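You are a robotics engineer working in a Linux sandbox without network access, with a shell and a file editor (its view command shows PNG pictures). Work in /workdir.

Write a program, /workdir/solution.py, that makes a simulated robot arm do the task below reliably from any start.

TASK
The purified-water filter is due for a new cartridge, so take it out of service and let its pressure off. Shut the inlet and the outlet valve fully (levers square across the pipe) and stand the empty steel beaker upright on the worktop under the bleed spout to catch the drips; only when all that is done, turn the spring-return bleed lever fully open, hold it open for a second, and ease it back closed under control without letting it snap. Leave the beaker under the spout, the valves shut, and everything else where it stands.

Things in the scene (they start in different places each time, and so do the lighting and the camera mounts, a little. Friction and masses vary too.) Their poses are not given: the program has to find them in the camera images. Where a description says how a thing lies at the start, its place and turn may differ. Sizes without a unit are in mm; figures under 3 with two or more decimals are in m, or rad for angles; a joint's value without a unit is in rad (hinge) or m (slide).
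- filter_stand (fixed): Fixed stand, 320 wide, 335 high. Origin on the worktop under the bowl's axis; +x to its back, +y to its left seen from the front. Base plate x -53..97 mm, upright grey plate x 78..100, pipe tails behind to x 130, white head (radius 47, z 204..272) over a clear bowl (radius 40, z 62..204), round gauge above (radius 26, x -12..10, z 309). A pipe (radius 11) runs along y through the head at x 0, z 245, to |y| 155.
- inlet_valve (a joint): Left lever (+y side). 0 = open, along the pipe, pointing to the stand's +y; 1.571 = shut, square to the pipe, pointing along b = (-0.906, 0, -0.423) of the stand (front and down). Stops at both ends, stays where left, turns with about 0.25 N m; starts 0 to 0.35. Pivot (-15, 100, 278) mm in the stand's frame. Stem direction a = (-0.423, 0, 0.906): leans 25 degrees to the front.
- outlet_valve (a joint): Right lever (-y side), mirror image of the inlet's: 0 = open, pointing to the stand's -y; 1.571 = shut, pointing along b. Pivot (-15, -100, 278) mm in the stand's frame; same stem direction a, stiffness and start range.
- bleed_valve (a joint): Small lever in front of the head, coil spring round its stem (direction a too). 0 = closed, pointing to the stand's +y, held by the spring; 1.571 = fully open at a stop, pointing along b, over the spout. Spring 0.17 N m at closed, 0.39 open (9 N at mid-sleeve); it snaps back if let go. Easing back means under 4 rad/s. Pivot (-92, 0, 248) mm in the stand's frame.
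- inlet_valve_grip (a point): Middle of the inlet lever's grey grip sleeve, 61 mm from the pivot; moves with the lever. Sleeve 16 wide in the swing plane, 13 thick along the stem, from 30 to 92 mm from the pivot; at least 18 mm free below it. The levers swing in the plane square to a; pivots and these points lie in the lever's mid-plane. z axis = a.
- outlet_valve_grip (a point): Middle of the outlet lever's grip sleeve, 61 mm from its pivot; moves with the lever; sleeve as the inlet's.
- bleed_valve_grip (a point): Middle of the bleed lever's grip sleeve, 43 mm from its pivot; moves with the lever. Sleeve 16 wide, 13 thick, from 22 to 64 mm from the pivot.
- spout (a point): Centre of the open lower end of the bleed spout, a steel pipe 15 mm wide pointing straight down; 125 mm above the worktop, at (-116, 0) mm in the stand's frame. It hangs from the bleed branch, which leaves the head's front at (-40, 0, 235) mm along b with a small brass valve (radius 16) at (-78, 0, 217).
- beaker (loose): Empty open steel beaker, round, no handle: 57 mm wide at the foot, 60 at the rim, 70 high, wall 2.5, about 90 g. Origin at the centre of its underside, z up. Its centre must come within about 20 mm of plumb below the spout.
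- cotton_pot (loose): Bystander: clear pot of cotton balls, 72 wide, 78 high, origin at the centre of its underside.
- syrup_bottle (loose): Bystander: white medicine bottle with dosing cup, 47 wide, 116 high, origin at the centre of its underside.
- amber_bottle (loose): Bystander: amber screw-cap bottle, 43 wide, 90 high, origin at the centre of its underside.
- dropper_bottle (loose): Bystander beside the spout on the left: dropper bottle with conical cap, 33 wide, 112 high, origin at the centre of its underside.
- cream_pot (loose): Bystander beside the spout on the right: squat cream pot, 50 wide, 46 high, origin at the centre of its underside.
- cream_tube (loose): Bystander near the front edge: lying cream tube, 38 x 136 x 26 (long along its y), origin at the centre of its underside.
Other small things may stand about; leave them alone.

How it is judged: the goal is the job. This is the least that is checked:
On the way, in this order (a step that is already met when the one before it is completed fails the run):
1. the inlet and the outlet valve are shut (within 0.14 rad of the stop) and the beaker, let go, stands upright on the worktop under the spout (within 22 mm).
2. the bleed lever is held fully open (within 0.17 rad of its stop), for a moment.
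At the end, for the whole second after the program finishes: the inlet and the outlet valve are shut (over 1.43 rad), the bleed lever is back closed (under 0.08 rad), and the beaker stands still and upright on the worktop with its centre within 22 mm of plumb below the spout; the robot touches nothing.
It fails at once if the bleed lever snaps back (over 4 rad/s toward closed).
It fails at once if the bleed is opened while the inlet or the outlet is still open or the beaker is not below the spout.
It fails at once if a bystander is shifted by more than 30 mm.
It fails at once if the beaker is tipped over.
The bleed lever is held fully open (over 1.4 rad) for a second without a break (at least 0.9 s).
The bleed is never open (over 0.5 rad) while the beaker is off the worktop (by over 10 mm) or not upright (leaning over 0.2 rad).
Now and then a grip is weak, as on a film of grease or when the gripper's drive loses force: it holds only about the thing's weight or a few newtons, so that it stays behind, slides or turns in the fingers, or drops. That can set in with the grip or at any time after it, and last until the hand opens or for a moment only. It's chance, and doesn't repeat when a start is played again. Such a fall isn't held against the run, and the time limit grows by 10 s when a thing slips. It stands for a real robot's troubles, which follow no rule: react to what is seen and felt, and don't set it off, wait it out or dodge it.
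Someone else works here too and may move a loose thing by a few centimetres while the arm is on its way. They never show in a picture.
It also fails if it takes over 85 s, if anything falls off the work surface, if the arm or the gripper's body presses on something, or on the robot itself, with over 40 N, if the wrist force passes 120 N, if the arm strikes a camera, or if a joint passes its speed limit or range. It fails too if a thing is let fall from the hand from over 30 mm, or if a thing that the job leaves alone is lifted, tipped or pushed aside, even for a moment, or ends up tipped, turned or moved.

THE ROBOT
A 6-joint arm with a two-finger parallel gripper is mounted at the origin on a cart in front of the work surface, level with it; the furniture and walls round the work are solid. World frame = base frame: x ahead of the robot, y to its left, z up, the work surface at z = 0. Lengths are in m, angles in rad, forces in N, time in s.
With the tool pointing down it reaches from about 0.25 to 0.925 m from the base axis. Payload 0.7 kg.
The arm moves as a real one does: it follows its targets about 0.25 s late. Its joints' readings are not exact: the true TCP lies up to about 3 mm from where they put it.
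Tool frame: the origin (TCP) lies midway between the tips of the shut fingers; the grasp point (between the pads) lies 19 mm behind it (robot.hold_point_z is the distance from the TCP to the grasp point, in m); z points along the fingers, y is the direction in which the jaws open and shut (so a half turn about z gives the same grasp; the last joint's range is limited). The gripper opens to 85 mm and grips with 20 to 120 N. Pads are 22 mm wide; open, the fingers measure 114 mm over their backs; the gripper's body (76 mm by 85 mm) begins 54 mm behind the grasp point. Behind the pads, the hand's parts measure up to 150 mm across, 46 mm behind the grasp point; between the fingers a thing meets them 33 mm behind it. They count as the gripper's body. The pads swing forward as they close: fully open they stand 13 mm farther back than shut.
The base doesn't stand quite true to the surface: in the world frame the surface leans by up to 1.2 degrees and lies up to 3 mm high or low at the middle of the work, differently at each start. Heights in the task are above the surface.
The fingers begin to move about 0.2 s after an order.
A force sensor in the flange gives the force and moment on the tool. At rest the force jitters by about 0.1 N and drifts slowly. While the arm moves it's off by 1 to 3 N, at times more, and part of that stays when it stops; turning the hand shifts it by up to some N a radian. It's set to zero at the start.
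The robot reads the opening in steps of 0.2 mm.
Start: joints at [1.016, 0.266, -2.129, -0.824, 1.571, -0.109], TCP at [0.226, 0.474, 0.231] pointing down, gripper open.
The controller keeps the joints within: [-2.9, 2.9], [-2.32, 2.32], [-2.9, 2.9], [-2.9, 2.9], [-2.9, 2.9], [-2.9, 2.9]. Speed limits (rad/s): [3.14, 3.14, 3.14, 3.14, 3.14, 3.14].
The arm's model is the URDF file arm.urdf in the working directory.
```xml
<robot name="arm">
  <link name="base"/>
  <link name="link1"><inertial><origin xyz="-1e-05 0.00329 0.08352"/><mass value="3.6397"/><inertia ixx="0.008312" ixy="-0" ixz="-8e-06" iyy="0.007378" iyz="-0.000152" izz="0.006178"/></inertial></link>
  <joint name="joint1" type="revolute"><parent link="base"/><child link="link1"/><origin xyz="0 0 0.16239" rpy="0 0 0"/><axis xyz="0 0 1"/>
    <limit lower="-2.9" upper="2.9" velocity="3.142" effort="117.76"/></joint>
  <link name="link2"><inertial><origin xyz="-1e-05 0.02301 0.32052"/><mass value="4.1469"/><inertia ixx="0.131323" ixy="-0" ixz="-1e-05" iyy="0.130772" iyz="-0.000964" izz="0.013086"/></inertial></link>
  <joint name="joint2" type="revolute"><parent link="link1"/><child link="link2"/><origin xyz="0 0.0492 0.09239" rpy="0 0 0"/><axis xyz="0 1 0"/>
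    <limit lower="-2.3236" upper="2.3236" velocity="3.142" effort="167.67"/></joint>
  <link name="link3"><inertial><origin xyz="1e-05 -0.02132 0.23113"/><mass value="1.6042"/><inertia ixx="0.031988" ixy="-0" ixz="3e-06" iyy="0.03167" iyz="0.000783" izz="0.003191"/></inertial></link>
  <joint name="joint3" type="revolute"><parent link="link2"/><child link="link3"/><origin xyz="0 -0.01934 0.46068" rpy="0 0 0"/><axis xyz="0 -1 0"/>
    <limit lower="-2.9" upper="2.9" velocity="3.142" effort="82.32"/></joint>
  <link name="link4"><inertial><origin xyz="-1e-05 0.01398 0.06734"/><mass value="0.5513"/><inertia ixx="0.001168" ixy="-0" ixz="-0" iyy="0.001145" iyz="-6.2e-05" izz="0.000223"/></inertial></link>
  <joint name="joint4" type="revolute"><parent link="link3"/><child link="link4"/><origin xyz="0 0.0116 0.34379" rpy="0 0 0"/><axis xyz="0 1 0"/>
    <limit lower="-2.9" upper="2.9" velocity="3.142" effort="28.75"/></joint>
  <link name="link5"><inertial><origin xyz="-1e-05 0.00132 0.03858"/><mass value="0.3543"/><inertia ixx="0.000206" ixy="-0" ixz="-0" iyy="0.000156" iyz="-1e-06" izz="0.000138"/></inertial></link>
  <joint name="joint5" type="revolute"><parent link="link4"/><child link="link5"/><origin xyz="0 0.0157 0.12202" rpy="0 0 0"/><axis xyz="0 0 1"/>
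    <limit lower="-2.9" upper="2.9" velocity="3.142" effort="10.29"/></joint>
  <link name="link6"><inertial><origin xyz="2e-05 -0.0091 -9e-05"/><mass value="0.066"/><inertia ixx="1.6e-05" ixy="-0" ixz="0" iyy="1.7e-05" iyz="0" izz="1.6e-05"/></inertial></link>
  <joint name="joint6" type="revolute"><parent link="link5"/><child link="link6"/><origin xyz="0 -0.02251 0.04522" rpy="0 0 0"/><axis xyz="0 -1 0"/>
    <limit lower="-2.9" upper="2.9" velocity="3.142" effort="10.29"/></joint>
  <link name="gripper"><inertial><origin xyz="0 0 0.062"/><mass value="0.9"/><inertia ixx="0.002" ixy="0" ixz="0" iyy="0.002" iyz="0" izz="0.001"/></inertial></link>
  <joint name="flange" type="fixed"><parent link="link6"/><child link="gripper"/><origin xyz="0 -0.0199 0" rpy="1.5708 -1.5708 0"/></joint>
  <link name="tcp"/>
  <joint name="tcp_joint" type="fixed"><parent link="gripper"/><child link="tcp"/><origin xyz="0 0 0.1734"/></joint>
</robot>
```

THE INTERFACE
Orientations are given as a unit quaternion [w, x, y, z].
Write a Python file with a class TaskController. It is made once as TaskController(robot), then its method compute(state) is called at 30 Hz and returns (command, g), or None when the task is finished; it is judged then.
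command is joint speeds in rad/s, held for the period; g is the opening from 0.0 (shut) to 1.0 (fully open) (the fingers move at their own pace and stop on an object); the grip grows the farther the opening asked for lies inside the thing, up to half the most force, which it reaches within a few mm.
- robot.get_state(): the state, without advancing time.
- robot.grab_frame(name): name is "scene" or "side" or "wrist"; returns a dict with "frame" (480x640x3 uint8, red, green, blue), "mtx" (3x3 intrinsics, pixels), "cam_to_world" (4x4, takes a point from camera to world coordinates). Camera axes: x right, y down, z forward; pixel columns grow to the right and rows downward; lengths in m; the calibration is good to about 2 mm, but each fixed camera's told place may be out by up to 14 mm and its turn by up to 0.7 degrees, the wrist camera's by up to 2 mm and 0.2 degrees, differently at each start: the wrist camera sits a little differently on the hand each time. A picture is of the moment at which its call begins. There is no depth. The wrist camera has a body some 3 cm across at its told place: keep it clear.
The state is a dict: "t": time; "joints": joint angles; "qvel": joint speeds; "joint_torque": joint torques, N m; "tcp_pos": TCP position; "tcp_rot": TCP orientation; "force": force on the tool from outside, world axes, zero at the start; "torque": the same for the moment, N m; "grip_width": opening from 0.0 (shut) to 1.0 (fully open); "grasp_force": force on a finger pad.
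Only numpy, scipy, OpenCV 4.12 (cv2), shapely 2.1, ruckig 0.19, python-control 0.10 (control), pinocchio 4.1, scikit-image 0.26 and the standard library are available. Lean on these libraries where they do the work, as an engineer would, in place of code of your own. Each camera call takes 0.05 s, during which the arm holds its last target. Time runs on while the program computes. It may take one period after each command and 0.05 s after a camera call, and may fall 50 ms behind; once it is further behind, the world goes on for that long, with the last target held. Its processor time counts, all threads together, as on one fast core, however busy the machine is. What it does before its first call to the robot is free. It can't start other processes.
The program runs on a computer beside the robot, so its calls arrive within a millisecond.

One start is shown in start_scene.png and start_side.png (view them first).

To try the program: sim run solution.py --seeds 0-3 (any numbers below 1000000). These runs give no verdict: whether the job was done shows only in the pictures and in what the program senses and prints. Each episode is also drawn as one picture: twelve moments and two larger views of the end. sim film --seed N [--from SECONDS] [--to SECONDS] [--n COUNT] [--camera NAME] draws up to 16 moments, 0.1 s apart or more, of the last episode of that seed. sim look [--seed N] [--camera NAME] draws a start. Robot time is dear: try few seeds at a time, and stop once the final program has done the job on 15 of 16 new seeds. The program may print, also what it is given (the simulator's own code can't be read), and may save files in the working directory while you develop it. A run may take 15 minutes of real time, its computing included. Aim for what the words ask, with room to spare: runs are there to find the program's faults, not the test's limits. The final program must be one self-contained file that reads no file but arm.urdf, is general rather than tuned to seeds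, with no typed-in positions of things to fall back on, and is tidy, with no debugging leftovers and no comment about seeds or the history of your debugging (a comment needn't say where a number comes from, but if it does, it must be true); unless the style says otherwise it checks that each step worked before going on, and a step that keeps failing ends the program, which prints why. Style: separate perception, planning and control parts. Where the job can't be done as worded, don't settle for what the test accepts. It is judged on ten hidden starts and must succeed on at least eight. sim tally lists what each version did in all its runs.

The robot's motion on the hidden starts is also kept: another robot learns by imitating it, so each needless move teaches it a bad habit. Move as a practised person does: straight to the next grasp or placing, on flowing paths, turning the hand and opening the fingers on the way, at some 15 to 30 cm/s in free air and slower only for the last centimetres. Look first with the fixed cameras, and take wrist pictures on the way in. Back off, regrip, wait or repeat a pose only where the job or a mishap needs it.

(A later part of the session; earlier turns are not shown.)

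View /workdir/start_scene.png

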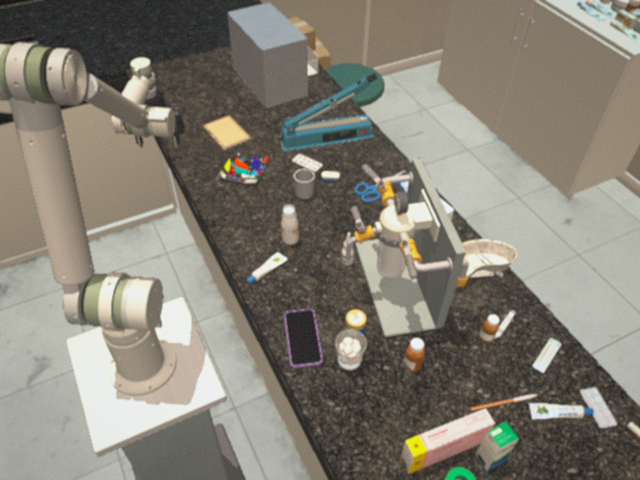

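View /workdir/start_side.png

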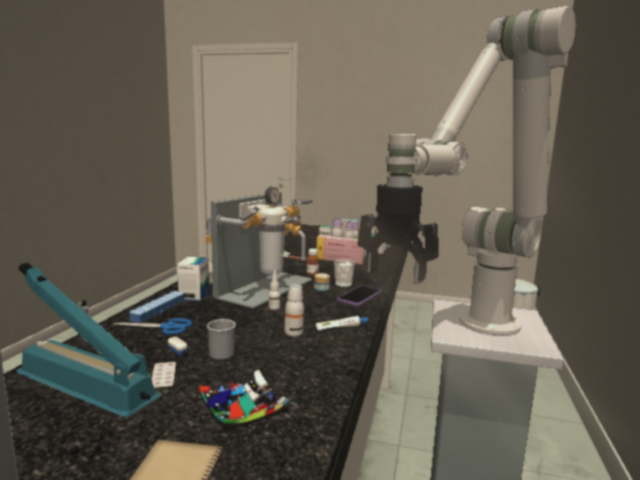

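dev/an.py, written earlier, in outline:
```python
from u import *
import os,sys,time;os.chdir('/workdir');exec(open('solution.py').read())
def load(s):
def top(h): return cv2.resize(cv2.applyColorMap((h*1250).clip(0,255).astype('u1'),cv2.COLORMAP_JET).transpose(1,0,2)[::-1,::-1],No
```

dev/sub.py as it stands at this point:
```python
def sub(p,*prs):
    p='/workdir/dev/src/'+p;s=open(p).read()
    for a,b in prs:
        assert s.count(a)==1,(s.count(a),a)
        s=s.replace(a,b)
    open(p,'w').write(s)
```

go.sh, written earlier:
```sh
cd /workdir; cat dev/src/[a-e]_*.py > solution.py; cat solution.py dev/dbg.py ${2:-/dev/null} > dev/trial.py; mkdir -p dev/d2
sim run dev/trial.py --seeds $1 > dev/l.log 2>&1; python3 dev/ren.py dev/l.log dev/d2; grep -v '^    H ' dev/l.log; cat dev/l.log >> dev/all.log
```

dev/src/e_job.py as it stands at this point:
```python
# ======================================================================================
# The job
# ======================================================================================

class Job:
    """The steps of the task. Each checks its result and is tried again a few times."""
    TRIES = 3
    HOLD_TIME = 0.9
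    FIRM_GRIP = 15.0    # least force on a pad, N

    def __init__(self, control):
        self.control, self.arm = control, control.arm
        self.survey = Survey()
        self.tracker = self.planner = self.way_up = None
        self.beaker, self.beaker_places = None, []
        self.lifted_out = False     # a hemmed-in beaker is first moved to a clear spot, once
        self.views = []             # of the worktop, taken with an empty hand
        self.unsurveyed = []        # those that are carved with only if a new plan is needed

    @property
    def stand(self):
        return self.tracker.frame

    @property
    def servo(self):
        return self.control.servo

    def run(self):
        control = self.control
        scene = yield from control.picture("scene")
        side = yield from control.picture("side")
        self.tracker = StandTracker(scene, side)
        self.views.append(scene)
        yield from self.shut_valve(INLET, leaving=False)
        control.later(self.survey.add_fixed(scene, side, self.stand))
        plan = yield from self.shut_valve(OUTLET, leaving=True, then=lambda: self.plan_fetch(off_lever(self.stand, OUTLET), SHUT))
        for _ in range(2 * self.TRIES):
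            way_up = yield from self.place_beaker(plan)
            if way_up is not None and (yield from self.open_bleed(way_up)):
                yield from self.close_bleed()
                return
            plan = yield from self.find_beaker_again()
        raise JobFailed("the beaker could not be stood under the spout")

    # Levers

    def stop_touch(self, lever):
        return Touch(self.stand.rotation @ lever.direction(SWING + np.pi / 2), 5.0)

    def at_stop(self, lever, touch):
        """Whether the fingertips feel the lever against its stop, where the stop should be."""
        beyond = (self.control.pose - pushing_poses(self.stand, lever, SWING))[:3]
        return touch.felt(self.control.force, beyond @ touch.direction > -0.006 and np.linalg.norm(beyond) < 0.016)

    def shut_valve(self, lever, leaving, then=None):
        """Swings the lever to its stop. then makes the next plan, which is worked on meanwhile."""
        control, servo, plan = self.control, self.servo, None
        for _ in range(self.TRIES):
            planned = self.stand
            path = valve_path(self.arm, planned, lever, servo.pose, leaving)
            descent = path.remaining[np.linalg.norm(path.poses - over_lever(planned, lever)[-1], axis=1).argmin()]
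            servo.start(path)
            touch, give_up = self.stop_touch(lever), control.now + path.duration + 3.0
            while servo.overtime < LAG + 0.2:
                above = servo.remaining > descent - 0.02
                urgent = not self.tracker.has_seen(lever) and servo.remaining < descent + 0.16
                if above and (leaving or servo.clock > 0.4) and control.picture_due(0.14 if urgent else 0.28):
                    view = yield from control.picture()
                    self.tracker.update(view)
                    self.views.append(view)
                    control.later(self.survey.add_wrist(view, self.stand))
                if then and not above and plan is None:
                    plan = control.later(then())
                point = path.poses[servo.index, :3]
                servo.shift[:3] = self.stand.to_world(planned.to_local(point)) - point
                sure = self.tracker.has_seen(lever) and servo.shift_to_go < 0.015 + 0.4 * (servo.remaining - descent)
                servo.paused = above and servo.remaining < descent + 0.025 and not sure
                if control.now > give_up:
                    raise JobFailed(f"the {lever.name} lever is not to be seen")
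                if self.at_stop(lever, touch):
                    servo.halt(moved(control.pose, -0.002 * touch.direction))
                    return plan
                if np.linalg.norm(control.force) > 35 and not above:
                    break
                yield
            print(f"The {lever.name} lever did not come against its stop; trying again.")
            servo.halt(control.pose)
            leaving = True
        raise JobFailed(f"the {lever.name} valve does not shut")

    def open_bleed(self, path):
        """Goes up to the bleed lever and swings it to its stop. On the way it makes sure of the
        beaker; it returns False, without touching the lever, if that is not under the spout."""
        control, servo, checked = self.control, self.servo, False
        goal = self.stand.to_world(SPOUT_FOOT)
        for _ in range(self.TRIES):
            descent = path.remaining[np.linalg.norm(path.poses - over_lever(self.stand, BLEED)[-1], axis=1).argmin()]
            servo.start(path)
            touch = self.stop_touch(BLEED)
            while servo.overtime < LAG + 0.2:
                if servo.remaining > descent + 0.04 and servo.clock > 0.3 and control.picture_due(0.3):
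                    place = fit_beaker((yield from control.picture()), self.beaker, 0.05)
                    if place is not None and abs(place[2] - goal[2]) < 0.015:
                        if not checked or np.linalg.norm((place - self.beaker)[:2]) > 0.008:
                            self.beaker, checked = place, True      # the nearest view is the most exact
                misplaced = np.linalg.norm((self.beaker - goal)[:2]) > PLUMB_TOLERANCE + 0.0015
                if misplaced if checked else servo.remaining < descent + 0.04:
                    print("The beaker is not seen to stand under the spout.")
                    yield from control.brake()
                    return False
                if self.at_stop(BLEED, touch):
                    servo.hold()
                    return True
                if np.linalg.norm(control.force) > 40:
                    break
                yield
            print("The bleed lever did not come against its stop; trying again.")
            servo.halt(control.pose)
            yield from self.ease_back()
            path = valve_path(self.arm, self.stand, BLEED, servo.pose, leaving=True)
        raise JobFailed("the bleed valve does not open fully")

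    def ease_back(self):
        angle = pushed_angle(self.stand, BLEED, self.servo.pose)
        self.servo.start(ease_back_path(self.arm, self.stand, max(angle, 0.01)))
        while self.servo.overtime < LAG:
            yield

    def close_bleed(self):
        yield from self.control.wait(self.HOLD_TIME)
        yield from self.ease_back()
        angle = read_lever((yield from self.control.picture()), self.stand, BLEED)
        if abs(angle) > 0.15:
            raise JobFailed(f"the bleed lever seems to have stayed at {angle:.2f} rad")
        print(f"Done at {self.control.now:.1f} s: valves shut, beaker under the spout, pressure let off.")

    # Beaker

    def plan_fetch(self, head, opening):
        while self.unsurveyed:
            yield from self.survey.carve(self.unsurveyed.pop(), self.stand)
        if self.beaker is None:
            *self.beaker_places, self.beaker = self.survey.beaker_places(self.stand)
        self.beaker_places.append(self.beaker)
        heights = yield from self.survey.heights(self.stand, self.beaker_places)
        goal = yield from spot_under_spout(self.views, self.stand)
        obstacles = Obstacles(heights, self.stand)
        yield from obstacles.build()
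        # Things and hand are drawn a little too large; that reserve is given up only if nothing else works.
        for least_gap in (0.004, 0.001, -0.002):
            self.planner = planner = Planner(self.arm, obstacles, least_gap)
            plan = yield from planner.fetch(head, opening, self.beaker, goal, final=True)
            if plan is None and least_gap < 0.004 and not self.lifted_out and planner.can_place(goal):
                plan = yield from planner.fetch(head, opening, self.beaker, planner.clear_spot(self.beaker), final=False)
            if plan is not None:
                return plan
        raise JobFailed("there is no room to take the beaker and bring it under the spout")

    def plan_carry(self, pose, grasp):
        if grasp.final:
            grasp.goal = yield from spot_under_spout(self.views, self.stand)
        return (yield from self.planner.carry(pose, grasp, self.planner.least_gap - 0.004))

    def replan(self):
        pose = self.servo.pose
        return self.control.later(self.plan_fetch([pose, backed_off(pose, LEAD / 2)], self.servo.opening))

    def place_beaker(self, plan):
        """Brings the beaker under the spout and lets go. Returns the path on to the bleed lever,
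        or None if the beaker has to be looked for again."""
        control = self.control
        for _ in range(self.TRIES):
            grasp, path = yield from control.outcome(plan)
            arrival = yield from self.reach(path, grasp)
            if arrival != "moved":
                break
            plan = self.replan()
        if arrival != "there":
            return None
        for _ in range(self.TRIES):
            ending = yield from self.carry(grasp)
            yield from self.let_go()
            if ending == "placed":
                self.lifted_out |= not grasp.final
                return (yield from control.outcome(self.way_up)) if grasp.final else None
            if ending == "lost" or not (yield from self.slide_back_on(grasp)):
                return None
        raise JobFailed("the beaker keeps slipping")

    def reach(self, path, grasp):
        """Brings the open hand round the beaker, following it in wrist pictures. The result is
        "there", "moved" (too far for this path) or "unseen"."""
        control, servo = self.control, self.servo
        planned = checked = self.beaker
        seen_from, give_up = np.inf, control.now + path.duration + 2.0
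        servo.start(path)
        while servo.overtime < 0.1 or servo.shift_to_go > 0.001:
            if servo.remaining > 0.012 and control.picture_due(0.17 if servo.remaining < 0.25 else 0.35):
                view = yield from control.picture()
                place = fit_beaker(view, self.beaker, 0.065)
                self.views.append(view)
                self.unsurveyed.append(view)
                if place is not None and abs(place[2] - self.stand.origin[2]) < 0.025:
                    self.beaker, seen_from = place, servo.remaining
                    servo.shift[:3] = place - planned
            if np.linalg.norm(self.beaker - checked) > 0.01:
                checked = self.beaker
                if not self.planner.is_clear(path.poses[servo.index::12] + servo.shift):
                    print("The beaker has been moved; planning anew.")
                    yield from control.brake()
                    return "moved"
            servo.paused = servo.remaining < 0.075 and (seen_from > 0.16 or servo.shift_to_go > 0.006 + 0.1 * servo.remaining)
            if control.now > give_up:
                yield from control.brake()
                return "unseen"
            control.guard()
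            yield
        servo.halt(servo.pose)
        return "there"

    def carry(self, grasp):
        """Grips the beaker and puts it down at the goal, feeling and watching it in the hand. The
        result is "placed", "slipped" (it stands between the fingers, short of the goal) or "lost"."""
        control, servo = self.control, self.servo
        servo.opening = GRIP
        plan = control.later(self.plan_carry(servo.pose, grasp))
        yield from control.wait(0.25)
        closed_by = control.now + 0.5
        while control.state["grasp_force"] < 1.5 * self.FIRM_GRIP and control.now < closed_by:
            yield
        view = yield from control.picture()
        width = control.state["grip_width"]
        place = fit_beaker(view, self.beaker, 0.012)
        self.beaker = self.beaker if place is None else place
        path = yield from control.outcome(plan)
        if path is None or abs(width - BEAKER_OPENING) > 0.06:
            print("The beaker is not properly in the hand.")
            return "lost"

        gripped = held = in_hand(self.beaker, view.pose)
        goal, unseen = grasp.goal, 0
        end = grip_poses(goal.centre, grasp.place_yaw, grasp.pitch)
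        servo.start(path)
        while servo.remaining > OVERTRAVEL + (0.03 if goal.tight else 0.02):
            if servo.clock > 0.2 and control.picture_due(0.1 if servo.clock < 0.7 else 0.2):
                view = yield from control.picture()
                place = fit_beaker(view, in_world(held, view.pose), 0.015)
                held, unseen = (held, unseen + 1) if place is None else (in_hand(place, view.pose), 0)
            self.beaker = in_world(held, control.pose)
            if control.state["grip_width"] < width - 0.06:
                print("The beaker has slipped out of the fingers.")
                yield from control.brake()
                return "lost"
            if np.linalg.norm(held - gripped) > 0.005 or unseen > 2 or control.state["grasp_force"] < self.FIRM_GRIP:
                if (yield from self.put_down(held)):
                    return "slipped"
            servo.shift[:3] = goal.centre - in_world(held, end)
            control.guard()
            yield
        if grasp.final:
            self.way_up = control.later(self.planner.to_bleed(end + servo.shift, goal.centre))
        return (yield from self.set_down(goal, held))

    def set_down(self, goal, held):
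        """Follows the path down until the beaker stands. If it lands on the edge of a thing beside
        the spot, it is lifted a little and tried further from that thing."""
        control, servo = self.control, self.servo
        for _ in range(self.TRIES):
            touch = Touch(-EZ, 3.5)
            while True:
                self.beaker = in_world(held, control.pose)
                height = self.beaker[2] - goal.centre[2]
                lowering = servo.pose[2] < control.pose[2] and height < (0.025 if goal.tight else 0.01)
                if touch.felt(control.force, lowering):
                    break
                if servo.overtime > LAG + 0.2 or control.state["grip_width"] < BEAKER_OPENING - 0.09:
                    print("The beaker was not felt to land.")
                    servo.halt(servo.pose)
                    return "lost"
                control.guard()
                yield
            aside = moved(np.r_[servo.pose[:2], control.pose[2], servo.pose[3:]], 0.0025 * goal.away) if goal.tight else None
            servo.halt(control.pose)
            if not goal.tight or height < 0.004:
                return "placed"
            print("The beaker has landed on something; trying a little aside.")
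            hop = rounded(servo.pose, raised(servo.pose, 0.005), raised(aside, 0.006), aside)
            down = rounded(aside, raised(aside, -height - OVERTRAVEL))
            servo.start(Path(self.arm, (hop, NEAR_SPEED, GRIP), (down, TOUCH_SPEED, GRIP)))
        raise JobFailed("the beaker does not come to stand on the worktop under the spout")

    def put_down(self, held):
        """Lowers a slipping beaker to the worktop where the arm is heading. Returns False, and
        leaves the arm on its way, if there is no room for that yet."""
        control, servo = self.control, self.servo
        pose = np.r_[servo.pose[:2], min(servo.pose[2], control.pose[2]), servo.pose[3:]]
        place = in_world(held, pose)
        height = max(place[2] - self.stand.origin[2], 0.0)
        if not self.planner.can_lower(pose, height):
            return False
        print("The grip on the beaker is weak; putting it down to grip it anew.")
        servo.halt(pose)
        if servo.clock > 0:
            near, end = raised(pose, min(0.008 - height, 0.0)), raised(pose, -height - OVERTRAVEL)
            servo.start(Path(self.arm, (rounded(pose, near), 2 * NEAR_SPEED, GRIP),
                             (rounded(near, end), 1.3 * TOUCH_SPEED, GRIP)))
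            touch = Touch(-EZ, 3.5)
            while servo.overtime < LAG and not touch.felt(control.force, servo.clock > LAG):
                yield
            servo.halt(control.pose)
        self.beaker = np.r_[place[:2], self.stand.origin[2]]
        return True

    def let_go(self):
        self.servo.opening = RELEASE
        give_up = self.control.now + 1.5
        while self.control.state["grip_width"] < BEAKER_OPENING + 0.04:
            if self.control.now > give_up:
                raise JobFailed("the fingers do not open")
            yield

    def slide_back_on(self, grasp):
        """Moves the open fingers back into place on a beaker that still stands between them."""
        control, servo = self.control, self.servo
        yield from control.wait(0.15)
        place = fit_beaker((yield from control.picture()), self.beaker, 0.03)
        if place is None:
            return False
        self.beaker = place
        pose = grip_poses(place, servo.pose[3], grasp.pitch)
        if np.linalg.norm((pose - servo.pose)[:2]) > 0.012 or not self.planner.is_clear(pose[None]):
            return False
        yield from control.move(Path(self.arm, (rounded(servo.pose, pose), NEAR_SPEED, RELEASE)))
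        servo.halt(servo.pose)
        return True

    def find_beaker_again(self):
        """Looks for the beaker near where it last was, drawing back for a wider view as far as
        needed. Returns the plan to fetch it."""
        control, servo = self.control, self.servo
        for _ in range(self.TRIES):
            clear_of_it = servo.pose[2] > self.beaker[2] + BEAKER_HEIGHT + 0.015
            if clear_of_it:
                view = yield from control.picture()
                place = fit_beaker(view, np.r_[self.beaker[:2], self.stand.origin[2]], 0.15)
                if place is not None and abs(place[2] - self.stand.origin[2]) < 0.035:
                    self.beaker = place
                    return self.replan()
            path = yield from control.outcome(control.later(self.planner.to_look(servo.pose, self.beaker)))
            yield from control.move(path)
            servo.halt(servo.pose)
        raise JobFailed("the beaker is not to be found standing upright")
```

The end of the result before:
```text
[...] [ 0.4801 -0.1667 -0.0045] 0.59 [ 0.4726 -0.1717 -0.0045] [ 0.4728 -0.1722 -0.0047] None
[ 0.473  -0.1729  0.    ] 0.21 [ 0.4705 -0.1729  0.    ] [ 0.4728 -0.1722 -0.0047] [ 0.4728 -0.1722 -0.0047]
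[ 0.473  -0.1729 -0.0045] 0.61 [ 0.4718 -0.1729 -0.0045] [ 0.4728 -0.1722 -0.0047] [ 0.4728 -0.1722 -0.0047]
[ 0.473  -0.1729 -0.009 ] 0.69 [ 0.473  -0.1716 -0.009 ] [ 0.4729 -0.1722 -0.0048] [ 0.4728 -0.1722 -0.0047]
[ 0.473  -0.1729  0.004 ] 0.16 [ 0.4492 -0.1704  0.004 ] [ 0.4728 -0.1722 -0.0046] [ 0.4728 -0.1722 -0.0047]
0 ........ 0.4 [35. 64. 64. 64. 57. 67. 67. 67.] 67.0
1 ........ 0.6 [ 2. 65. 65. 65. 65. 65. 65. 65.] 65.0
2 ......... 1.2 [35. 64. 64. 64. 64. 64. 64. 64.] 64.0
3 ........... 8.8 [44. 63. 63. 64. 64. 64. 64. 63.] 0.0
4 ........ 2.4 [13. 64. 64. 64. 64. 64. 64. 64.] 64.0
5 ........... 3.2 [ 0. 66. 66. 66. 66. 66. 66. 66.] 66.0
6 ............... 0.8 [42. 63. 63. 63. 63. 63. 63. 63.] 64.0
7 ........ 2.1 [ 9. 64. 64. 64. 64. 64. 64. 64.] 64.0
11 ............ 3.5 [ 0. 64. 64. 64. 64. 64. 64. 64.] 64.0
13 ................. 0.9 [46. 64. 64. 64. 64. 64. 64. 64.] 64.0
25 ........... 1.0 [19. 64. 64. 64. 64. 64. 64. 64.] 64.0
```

```bash
cd /workdir/dev; cat > t22.py <<'E'
from an import *
np.set_printoptions(linewidth=250,suppress=True)
o=[]
for s in sys.argv[1:]:
    d=load(s);e=[e for e in d['ev'] if e[2] in(.015,.012)];print(s);print(np.array([np.r_[x[0],in_hand(x[3],x[4])*1000,x[4][2]*1000] for x in e if x[3] is not None]).T.round(1))
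    fr=[f for f in d['fr'] if f[3]=='carry'];o.append(np.hstack([cv2.resize(f[1]['frame'][...,::-1],(400,300)) for f in (fr[0],fr[len(fr)//2],fr[-2],fr[-1])]))
cv2.imwrite('dev/m.png',np.vstack(o))
E
python3 t22.py 4 5 7 11
```

View /workdir/dev/m.png

```text
4
[[ 12.   12.4  12.6  12.7  12.9  13.1  13.4  13.6  13.9]
 [-41.8 -41.7 -41.7 -41.7 -41.7 -41.9 -41.9 -41.9 -43.6]
 [ -0.3  -0.3  -0.3  -0.2  -0.4  -0.2  -0.1  -0.   -0.1]
 [ 17.8  17.8  17.9  17.8  17.7  18.1  18.   17.8  19.3]
 [ 44.1  44.1  47.6  57.3  68.   93.1 112.7 108.1  85.4]]
5
[[ 11.5  11.7  11.9  12.   12.2  12.4  12.7  13.   13.3  13.6  13.9  14.2]
 [-38.6 -38.6 -38.6 -38.5 -38.6 -39.6 -40.  -40.6 -38.7 -39.1 -38.7 -38.4]
 [  0.4   0.4   0.5   0.5   0.4   1.    0.9   0.7   0.3  -0.1   0.2   0.4]
 [ 20.8  21.   21.   20.9  21.2  21.7  22.5  23.5  21.4  21.9  21.1  21. ]
 [ 35.3  35.3  38.5  48.6  61.   97.1 136.6 169.5 184.  171.1 132.4  95. ]]
7
[[ 11.5  11.8  11.9  12.1  12.2  12.5  12.7  13.   13.2]
 [-39.6 -39.6 -39.6 -39.5 -39.6 -39.7 -39.7 -39.7 -40.8]
 [ -0.6  -0.6  -0.6  -0.5  -0.7  -0.4  -0.4  -0.4  -0.8]
 [ 20.   20.   20.2  20.1  20.3  20.1  20.2  20.4  21.7]
 [ 48.8  48.8  53.6  63.4  71.9  83.7  86.   87.3  88.6]]
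11
[[ 12.1  12.5  12.7  12.8  13.   13.2  13.5  13.7  14.   14.2  14.5  14.7  15. ]
 [-44.2 -44.2 -44.2 -44.2 -44.2 -44.1 -44.1 -44.1 -44.  -44.  -44.2 -43.9 -43.6]
 [  0.3   0.2   0.3   0.3   0.3   0.3   0.3   0.2   0.2   0.1   0.2   0.3   0. ]
 [ 12.5  12.5  12.1  12.1  12.8  12.3  12.6  12.4  12.6  12.5  13.   11.2   9. ]
 [ 38.9  38.9  41.9  50.5  60.3  73.5  80.1  83.7  87.3  88.7  89.9  88.4  86.5]]
```

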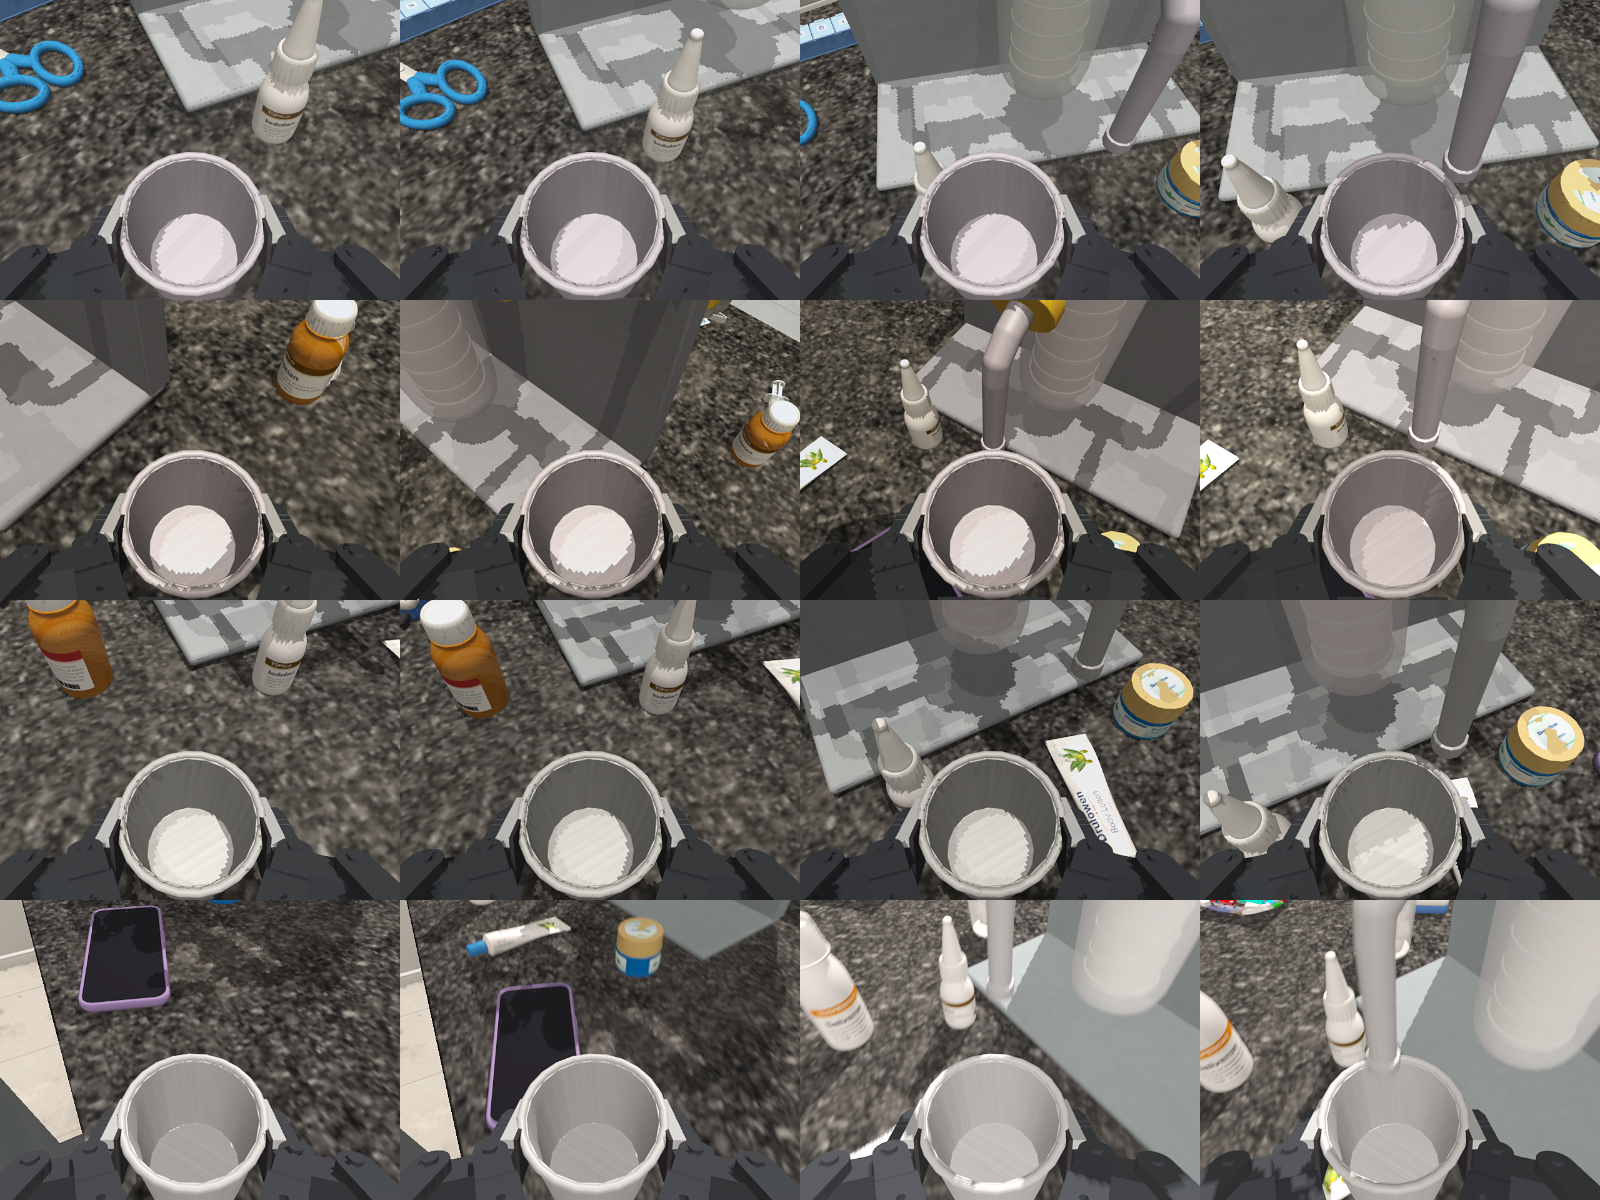

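```bash
cd /workdir/dev; python3 - <<'E'
from sub import sub
sub('e_job.py',
('''        gripped = held = in_hand(self.beaker, view.pose)
        goal, unseen = grasp.goal, 0
''','''        held, goal, unseen, slipping = in_hand(self.beaker, view.pose), grasp.goal, 0, False
'''),
('''                held, unseen = (held, unseen + 1) if place is None else (in_hand(place, view.pose), 0)
''','''                unseen = unseen + 1 if place is None else 0
                if place is not None and np.linalg.norm(in_hand(place, view.pose) - held) > 0.006:
                    held, slipping = in_hand(place, view.pose), True
'''),
('''            if np.linalg.norm(held - gripped) > 0.005 or unseen > 2 or control.state["grasp_force"] < self.FIRM_GRIP:
                if (yield from self.put_down(held)):
                    return "slipped"
''','''            weak = slipping or unseen > 2 or control.state["grasp_force"] < self.FIRM_GRIP
            if weak and (yield from self.put_down(held)):
                return "slipped"
'''))
E
cat > inject.py <<'E'

_TC2=TaskController
class TaskController(_TC2):
    mode=None;state_=0
    def compute(s,st):
        out=super().compute(st)
        if out is None: return None
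        q,g=out
        if s.phase=='carry' and s.mode is None: s.mode='drop' if s.J.beaker[1]>.23 else 'weak'
        if s.state_==0 and s.phase=='carry' and s.servo.path is not None and s.servo.clock>(.35 if s.mode=='drop' else 1.0):
            s.state_=1;s.w=st['grip_width'];s.t0=st['t'];print('INJECT',s.mode,st['t'])
        if s.state_==1:
            if g>.8: s.state_=2
            elif s.mode=='weak': g=s.w+.004
            elif st['t']<s.t0+.2: g=.8
        return q,g
E
cd ..; bash dev/go.sh 1,25 dev/inject.py; cd dev; python3 an.py 25 >/dev/null
```

View /workdir/dev/m.png

```text
seed 1: ran (26.95 s, 0.12 s of it while the program computed)
  peaks (forces smoothed over 0.04 s; joint_speed as a share of its limit): {'wrist_N': 33.23, 'joint_speed': 0.49}
  printed:
      stop inlet 1.575
      [0.17-4.78] shut_valve    
      stop outlet 1.535
      [4.78-8.52] shut_valve  [ 0.5298  0.2623 -0.0047]  
      [8.52-11.63] reach there [ 0.5299  0.263  -0.0016] [ 39. -35. -40.] 
    INJECT drop 12.4333
    The grip on the beaker is weak; putting it down to grip it anew.
      [11.63-13.00] carry slipped [ 0.5284  0.2488 -0.0016]  
      [13.27-14.18] slide_back_on True [ 0.523   0.255  -0.0016]  
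      [14.18-17.25] carry placed [ 0.5392  0.046  -0.0018]  
      stop bleed 1.604
      [17.52-21.68] open_bleed True [ 0.5391  0.0466 -0.0019]  [ 0.3  0.8 -0.3]
    Done at 25.4 s: valves shut, beaker under the spout, pressure let off.
      [21.68-25.43] close_bleed  [ 0.5391  0.0466 -0.0019]  
seed 25: ran (24.62 s)
  peaks (forces smoothed over 0.04 s; joint_speed as a share of its limit): {'wrist_N': 32.83, 'joint_speed': 0.39}
  printed:
      stop inlet 1.565
      [0.17-4.77] shut_valve    
      stop outlet 1.535
      [4.77-8.47] shut_valve  [ 0.4528  0.2037 -0.0028]  
      [8.47-11.85] reach there [ 0.4515  0.2026 -0.0033] [39. 75. 65.] 
    INJECT weak 13.2667
    The grip on the beaker is weak; putting it down to grip it anew.
      [11.85-15.22] carry slipped [0.3995 0.0043 0.    ]  
      [15.48-16.27] slide_back_on True [0.4019 0.0128 0.0036]  
    The grip on the beaker is weak; putting it down to grip it anew.
      [16.27-17.93] carry slipped [ 0.3983 -0.0035  0.    ]  
      [18.20-18.45] slide_back_on False [ 0.4032  0.0091 -0.0011]  
    Stopping at 23.2 s: the beaker is not to be found standing upright.
seed 1 drawn, picture: /workdir/pics/film_62_1.png
seed 25 drawn, picture: /workdir/pics/film_62_25.png
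2 run
```

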